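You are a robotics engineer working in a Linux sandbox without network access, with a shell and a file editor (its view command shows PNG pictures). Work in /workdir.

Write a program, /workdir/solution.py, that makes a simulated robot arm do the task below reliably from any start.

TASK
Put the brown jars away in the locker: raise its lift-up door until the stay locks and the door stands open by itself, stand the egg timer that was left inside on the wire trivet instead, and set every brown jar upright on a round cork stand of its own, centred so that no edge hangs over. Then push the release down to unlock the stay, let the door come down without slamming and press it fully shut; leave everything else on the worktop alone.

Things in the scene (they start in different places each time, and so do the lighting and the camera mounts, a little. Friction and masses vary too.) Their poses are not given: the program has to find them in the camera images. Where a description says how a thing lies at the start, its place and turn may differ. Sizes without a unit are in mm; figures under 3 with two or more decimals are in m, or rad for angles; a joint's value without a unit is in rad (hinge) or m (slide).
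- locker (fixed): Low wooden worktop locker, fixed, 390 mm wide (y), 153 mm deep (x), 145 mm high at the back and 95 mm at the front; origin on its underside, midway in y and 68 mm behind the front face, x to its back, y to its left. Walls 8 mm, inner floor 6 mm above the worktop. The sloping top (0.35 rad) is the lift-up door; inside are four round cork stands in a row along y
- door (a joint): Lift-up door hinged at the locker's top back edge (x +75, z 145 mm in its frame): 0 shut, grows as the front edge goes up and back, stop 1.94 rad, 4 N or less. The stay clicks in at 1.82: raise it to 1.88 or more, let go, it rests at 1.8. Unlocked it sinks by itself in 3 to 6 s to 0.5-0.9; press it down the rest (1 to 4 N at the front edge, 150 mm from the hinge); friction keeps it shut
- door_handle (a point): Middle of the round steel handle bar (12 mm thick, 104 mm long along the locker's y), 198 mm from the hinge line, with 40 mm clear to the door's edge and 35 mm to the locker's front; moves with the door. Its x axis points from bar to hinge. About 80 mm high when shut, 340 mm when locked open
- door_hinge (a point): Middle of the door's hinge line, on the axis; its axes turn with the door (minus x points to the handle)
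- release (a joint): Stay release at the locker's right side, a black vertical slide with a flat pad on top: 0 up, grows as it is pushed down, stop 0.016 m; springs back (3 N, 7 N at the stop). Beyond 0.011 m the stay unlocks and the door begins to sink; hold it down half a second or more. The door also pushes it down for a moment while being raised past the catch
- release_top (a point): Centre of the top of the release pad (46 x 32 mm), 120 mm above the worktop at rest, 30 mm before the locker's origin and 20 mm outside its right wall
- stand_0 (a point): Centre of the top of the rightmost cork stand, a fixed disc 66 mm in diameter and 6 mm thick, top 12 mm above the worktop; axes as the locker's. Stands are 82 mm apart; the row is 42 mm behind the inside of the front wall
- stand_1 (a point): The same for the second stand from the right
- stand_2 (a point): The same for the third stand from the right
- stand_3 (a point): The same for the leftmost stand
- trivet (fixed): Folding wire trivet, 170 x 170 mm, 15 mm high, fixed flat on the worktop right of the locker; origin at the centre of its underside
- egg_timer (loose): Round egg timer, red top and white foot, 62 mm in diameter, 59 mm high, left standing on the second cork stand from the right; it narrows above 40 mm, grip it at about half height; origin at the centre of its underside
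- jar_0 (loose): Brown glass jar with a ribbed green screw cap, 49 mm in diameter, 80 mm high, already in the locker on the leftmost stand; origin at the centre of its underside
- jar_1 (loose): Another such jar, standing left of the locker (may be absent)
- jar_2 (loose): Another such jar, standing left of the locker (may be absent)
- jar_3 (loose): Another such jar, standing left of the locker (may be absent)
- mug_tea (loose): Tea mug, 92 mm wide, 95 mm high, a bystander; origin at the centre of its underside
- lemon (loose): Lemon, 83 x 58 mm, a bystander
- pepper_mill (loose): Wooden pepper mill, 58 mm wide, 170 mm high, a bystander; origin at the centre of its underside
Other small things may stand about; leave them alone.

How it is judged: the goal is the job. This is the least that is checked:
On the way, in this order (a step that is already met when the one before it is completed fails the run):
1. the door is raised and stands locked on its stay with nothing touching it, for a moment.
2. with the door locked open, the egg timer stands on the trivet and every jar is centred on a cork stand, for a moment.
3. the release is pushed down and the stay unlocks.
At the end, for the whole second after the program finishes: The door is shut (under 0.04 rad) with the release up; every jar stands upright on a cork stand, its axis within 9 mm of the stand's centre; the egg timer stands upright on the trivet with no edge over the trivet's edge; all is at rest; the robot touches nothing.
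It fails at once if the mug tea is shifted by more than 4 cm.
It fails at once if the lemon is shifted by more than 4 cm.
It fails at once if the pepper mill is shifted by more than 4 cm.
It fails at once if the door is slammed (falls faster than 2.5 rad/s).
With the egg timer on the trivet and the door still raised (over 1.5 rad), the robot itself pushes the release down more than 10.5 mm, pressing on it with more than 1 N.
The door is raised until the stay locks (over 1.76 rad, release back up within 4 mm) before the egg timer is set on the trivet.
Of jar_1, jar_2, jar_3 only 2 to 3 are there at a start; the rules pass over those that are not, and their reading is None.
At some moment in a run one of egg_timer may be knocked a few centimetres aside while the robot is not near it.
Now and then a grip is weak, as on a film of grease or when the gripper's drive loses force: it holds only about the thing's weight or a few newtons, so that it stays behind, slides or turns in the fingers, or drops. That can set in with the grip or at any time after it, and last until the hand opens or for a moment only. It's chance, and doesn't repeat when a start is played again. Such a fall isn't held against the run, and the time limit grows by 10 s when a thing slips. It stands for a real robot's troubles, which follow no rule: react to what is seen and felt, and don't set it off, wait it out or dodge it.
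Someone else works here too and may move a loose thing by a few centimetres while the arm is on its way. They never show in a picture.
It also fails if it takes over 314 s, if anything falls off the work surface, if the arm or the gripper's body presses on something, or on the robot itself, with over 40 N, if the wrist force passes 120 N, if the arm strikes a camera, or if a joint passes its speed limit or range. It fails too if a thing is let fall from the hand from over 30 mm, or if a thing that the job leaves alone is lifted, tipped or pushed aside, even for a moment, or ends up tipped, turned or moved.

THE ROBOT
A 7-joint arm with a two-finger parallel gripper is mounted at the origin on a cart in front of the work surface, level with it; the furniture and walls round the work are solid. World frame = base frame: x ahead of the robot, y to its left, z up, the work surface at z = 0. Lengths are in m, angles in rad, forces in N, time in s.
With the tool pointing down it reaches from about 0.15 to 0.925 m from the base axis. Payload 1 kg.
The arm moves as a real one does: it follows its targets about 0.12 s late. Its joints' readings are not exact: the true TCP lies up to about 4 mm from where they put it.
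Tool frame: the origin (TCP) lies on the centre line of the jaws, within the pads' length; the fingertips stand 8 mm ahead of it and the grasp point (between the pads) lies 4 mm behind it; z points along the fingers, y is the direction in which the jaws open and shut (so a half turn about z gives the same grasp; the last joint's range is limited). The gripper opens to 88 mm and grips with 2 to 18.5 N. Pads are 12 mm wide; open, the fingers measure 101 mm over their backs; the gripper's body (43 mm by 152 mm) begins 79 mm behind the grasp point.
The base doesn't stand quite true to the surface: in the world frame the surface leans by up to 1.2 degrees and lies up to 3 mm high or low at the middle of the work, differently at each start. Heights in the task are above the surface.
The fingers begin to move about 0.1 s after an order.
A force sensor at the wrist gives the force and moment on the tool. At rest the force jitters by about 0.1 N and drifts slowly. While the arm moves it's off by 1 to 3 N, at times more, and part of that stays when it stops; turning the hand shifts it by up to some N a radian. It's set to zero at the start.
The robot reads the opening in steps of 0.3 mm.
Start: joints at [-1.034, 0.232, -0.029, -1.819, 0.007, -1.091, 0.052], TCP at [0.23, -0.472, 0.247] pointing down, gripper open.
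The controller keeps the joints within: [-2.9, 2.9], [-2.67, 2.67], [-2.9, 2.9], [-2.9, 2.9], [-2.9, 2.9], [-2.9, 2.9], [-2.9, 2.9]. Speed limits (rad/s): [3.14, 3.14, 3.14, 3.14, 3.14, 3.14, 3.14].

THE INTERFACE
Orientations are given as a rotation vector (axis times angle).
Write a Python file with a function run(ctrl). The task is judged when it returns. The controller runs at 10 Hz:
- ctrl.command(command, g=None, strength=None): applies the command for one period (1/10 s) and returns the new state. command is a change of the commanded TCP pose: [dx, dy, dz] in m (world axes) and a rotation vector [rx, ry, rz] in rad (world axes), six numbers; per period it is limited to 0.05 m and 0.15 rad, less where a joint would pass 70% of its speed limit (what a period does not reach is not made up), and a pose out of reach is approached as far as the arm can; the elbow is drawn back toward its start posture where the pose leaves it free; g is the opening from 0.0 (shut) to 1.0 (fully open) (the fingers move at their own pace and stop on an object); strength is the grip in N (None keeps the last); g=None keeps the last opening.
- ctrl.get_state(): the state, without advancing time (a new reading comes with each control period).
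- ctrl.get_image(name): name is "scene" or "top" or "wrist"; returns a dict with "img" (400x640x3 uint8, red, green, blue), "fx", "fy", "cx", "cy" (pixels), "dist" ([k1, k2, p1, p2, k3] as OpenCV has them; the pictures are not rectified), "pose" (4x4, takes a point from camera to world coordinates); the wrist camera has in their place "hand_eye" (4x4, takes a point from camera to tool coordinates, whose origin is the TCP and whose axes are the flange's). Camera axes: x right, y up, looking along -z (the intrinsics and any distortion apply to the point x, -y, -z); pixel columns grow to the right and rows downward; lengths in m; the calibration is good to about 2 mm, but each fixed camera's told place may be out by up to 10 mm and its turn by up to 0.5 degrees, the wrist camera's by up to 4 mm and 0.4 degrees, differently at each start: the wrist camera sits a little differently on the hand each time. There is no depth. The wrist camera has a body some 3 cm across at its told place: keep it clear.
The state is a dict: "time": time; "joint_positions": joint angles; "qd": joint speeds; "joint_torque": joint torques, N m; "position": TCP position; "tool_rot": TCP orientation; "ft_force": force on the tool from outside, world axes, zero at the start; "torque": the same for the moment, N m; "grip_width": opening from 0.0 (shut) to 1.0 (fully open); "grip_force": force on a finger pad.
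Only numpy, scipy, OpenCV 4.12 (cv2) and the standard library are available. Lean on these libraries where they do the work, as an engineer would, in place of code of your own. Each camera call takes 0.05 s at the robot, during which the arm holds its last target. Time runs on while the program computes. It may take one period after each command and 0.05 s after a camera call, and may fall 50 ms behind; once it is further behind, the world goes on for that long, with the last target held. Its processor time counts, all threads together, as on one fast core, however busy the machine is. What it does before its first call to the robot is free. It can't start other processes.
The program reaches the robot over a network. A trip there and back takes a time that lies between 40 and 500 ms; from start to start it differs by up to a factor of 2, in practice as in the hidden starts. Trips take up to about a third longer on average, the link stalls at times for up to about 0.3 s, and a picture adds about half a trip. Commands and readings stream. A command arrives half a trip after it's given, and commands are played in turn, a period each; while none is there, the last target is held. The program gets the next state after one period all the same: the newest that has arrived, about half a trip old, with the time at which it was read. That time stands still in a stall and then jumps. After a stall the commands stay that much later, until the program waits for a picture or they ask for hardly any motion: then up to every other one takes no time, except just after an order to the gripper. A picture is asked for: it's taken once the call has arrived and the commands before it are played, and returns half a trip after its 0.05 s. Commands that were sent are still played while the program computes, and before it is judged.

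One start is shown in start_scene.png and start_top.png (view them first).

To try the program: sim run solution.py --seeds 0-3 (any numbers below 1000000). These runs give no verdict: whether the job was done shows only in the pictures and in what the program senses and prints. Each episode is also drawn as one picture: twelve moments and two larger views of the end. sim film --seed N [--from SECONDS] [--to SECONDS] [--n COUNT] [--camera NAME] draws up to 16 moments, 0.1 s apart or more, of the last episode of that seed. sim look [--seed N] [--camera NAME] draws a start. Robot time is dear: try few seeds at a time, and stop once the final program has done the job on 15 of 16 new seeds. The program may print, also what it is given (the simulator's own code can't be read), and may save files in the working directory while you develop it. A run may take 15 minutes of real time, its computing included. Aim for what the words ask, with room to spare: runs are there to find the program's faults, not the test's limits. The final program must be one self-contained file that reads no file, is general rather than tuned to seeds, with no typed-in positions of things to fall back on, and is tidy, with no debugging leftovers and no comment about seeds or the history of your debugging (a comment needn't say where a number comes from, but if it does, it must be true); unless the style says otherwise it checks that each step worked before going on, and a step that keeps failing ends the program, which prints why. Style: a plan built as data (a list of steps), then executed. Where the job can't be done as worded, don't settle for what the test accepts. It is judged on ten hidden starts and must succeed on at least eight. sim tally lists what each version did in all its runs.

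View /workdir/start_scene.png

View /workdir/start_top.png

```bash
cd /workdir; ls -la; sim --help; sim run --help; sim look --help; sim film --help; nproc; python -V
```

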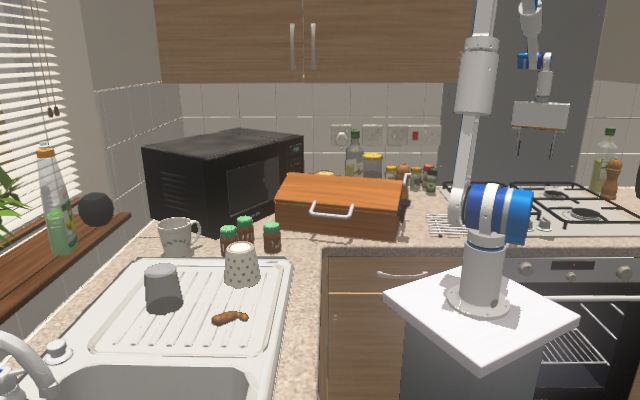

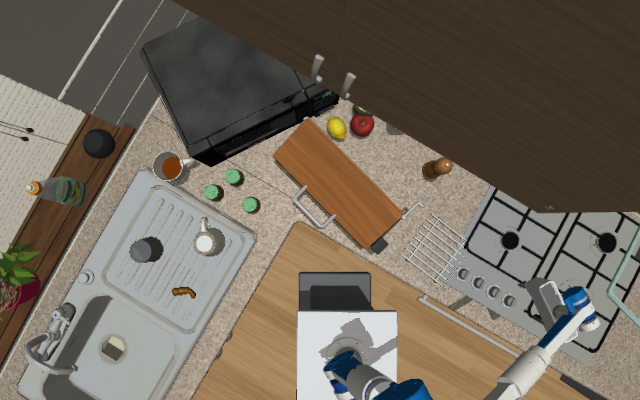

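```text
total 748
drwxr-xr-x  3 agent agent   4096 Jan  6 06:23 .
drwxr-xr-x 23 root  root    4096 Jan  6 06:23 ..
drwxr-xr-x  2 agent agent   4096 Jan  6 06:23 pics
-rw-r--r--  1 agent agent 334318 Jan  1  1970 start_scene.png
-rw-r--r--  1 agent agent 416899 Jan  1  1970 start_top.png
usage: sim [-h] {run,look,film,tally} ...

positional arguments:
  {run,look,film,tally}

options:
  -h, --help            show this help message and exit
usage: sim run [-h] [--seeds SEEDS] [--film] program

positional arguments:
  program

options:
  -h, --help     show this help message and exit
  --seeds SEEDS
  --film
usage: sim look [-h] [--seed SEED] [--camera CAMERA]

options:
  -h, --help       show this help message and exit
  --seed SEED
  --camera CAMERA
usage: sim film [-h] [--seed SEED] [--from START] [--to STOP] [--n N]
                [--camera CAMERA]

options:
  -h, --help       show this help message and exit
  --seed SEED
  --from START
  --to STOP
  --n N
  --camera CAMERA
4
Python 3.13.15
```

```bash
cd /workdir; for s in 1 2 3; do sim look --seed $s; done; sim look --seed 1 --camera wrist; ls -la pics; sim tally; python -c "import cv2,scipy,numpy;print(cv2.__version__,scipy.__version__,numpy.__version__)"; pip list 2>/dev/null
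```

```text
picture: /workdir/pics/look_1.png
picture: /workdir/pics/look_2.png
picture: /workdir/pics/look_3.png
picture: /workdir/pics/look_4.png
total 1376
drwxr-xr-x 2 agent agent   4096 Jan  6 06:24 .
drwxr-xr-x 3 agent agent   4096 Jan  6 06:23 ..
-rw-r--r-- 1 agent agent 348738 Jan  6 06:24 look_1.png
-rw-r--r-- 1 agent agent 354180 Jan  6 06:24 look_2.png
-rw-r--r-- 1 agent agent 352409 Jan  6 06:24 look_3.png
-rw-r--r-- 1 agent agent 333200 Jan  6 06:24 look_4.png
no runs yet
4.12.0 1.16.1 2.3.5
```

View /workdir/pics/look_1.png

View /workdir/pics/look_2.png

View /workdir/pics/look_4.png

```bash
cd /workdir; for s in 1 2 3 4 5 6 7 8 9 10 11 12; do sim look --seed $s --camera top; done; python -c "
import cv2,numpy as np
im=[cv2.imread(f'pics/look_{i}.png') for i in range(5,17)]
print(im[0].shape)
cv2.imwrite('m.png',np.vstack([np.hstack(im[i:i+3]) for i in range(0,12,3)]))"
```

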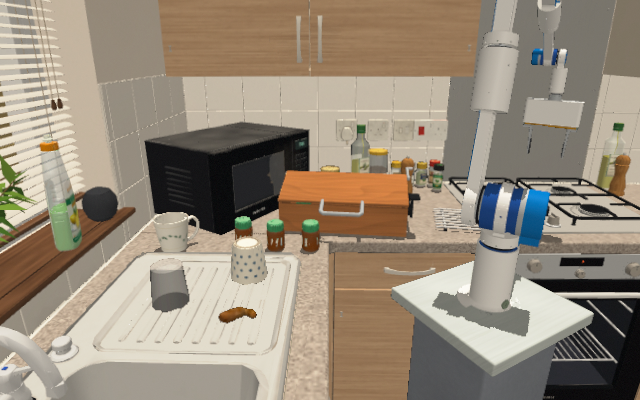

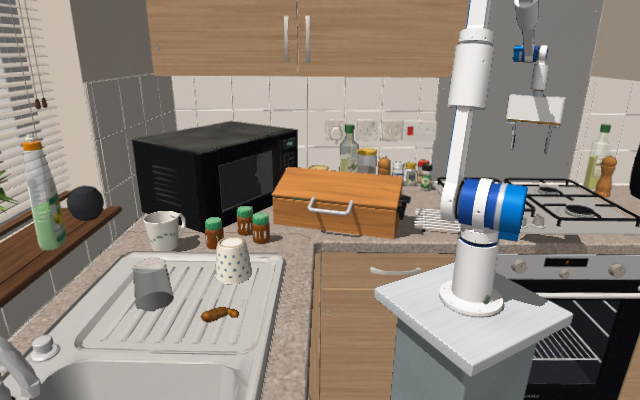

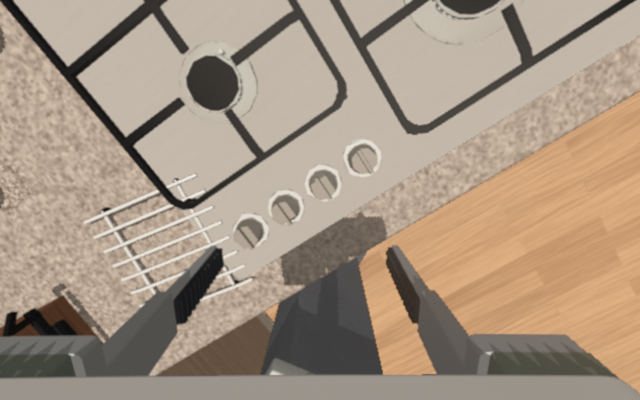

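```text
picture: /workdir/pics/look_5.png
picture: /workdir/pics/look_6.png
picture: /workdir/pics/look_7.png
picture: /workdir/pics/look_8.png
picture: /workdir/pics/look_9.png
picture: /workdir/pics/look_10.png
picture: /workdir/pics/look_11.png
picture: /workdir/pics/look_12.png
picture: /workdir/pics/look_13.png
picture: /workdir/pics/look_14.png
picture: /workdir/pics/look_15.png
picture: /workdir/pics/look_16.png
(400, 640, 3)
```

View /workdir/m.png

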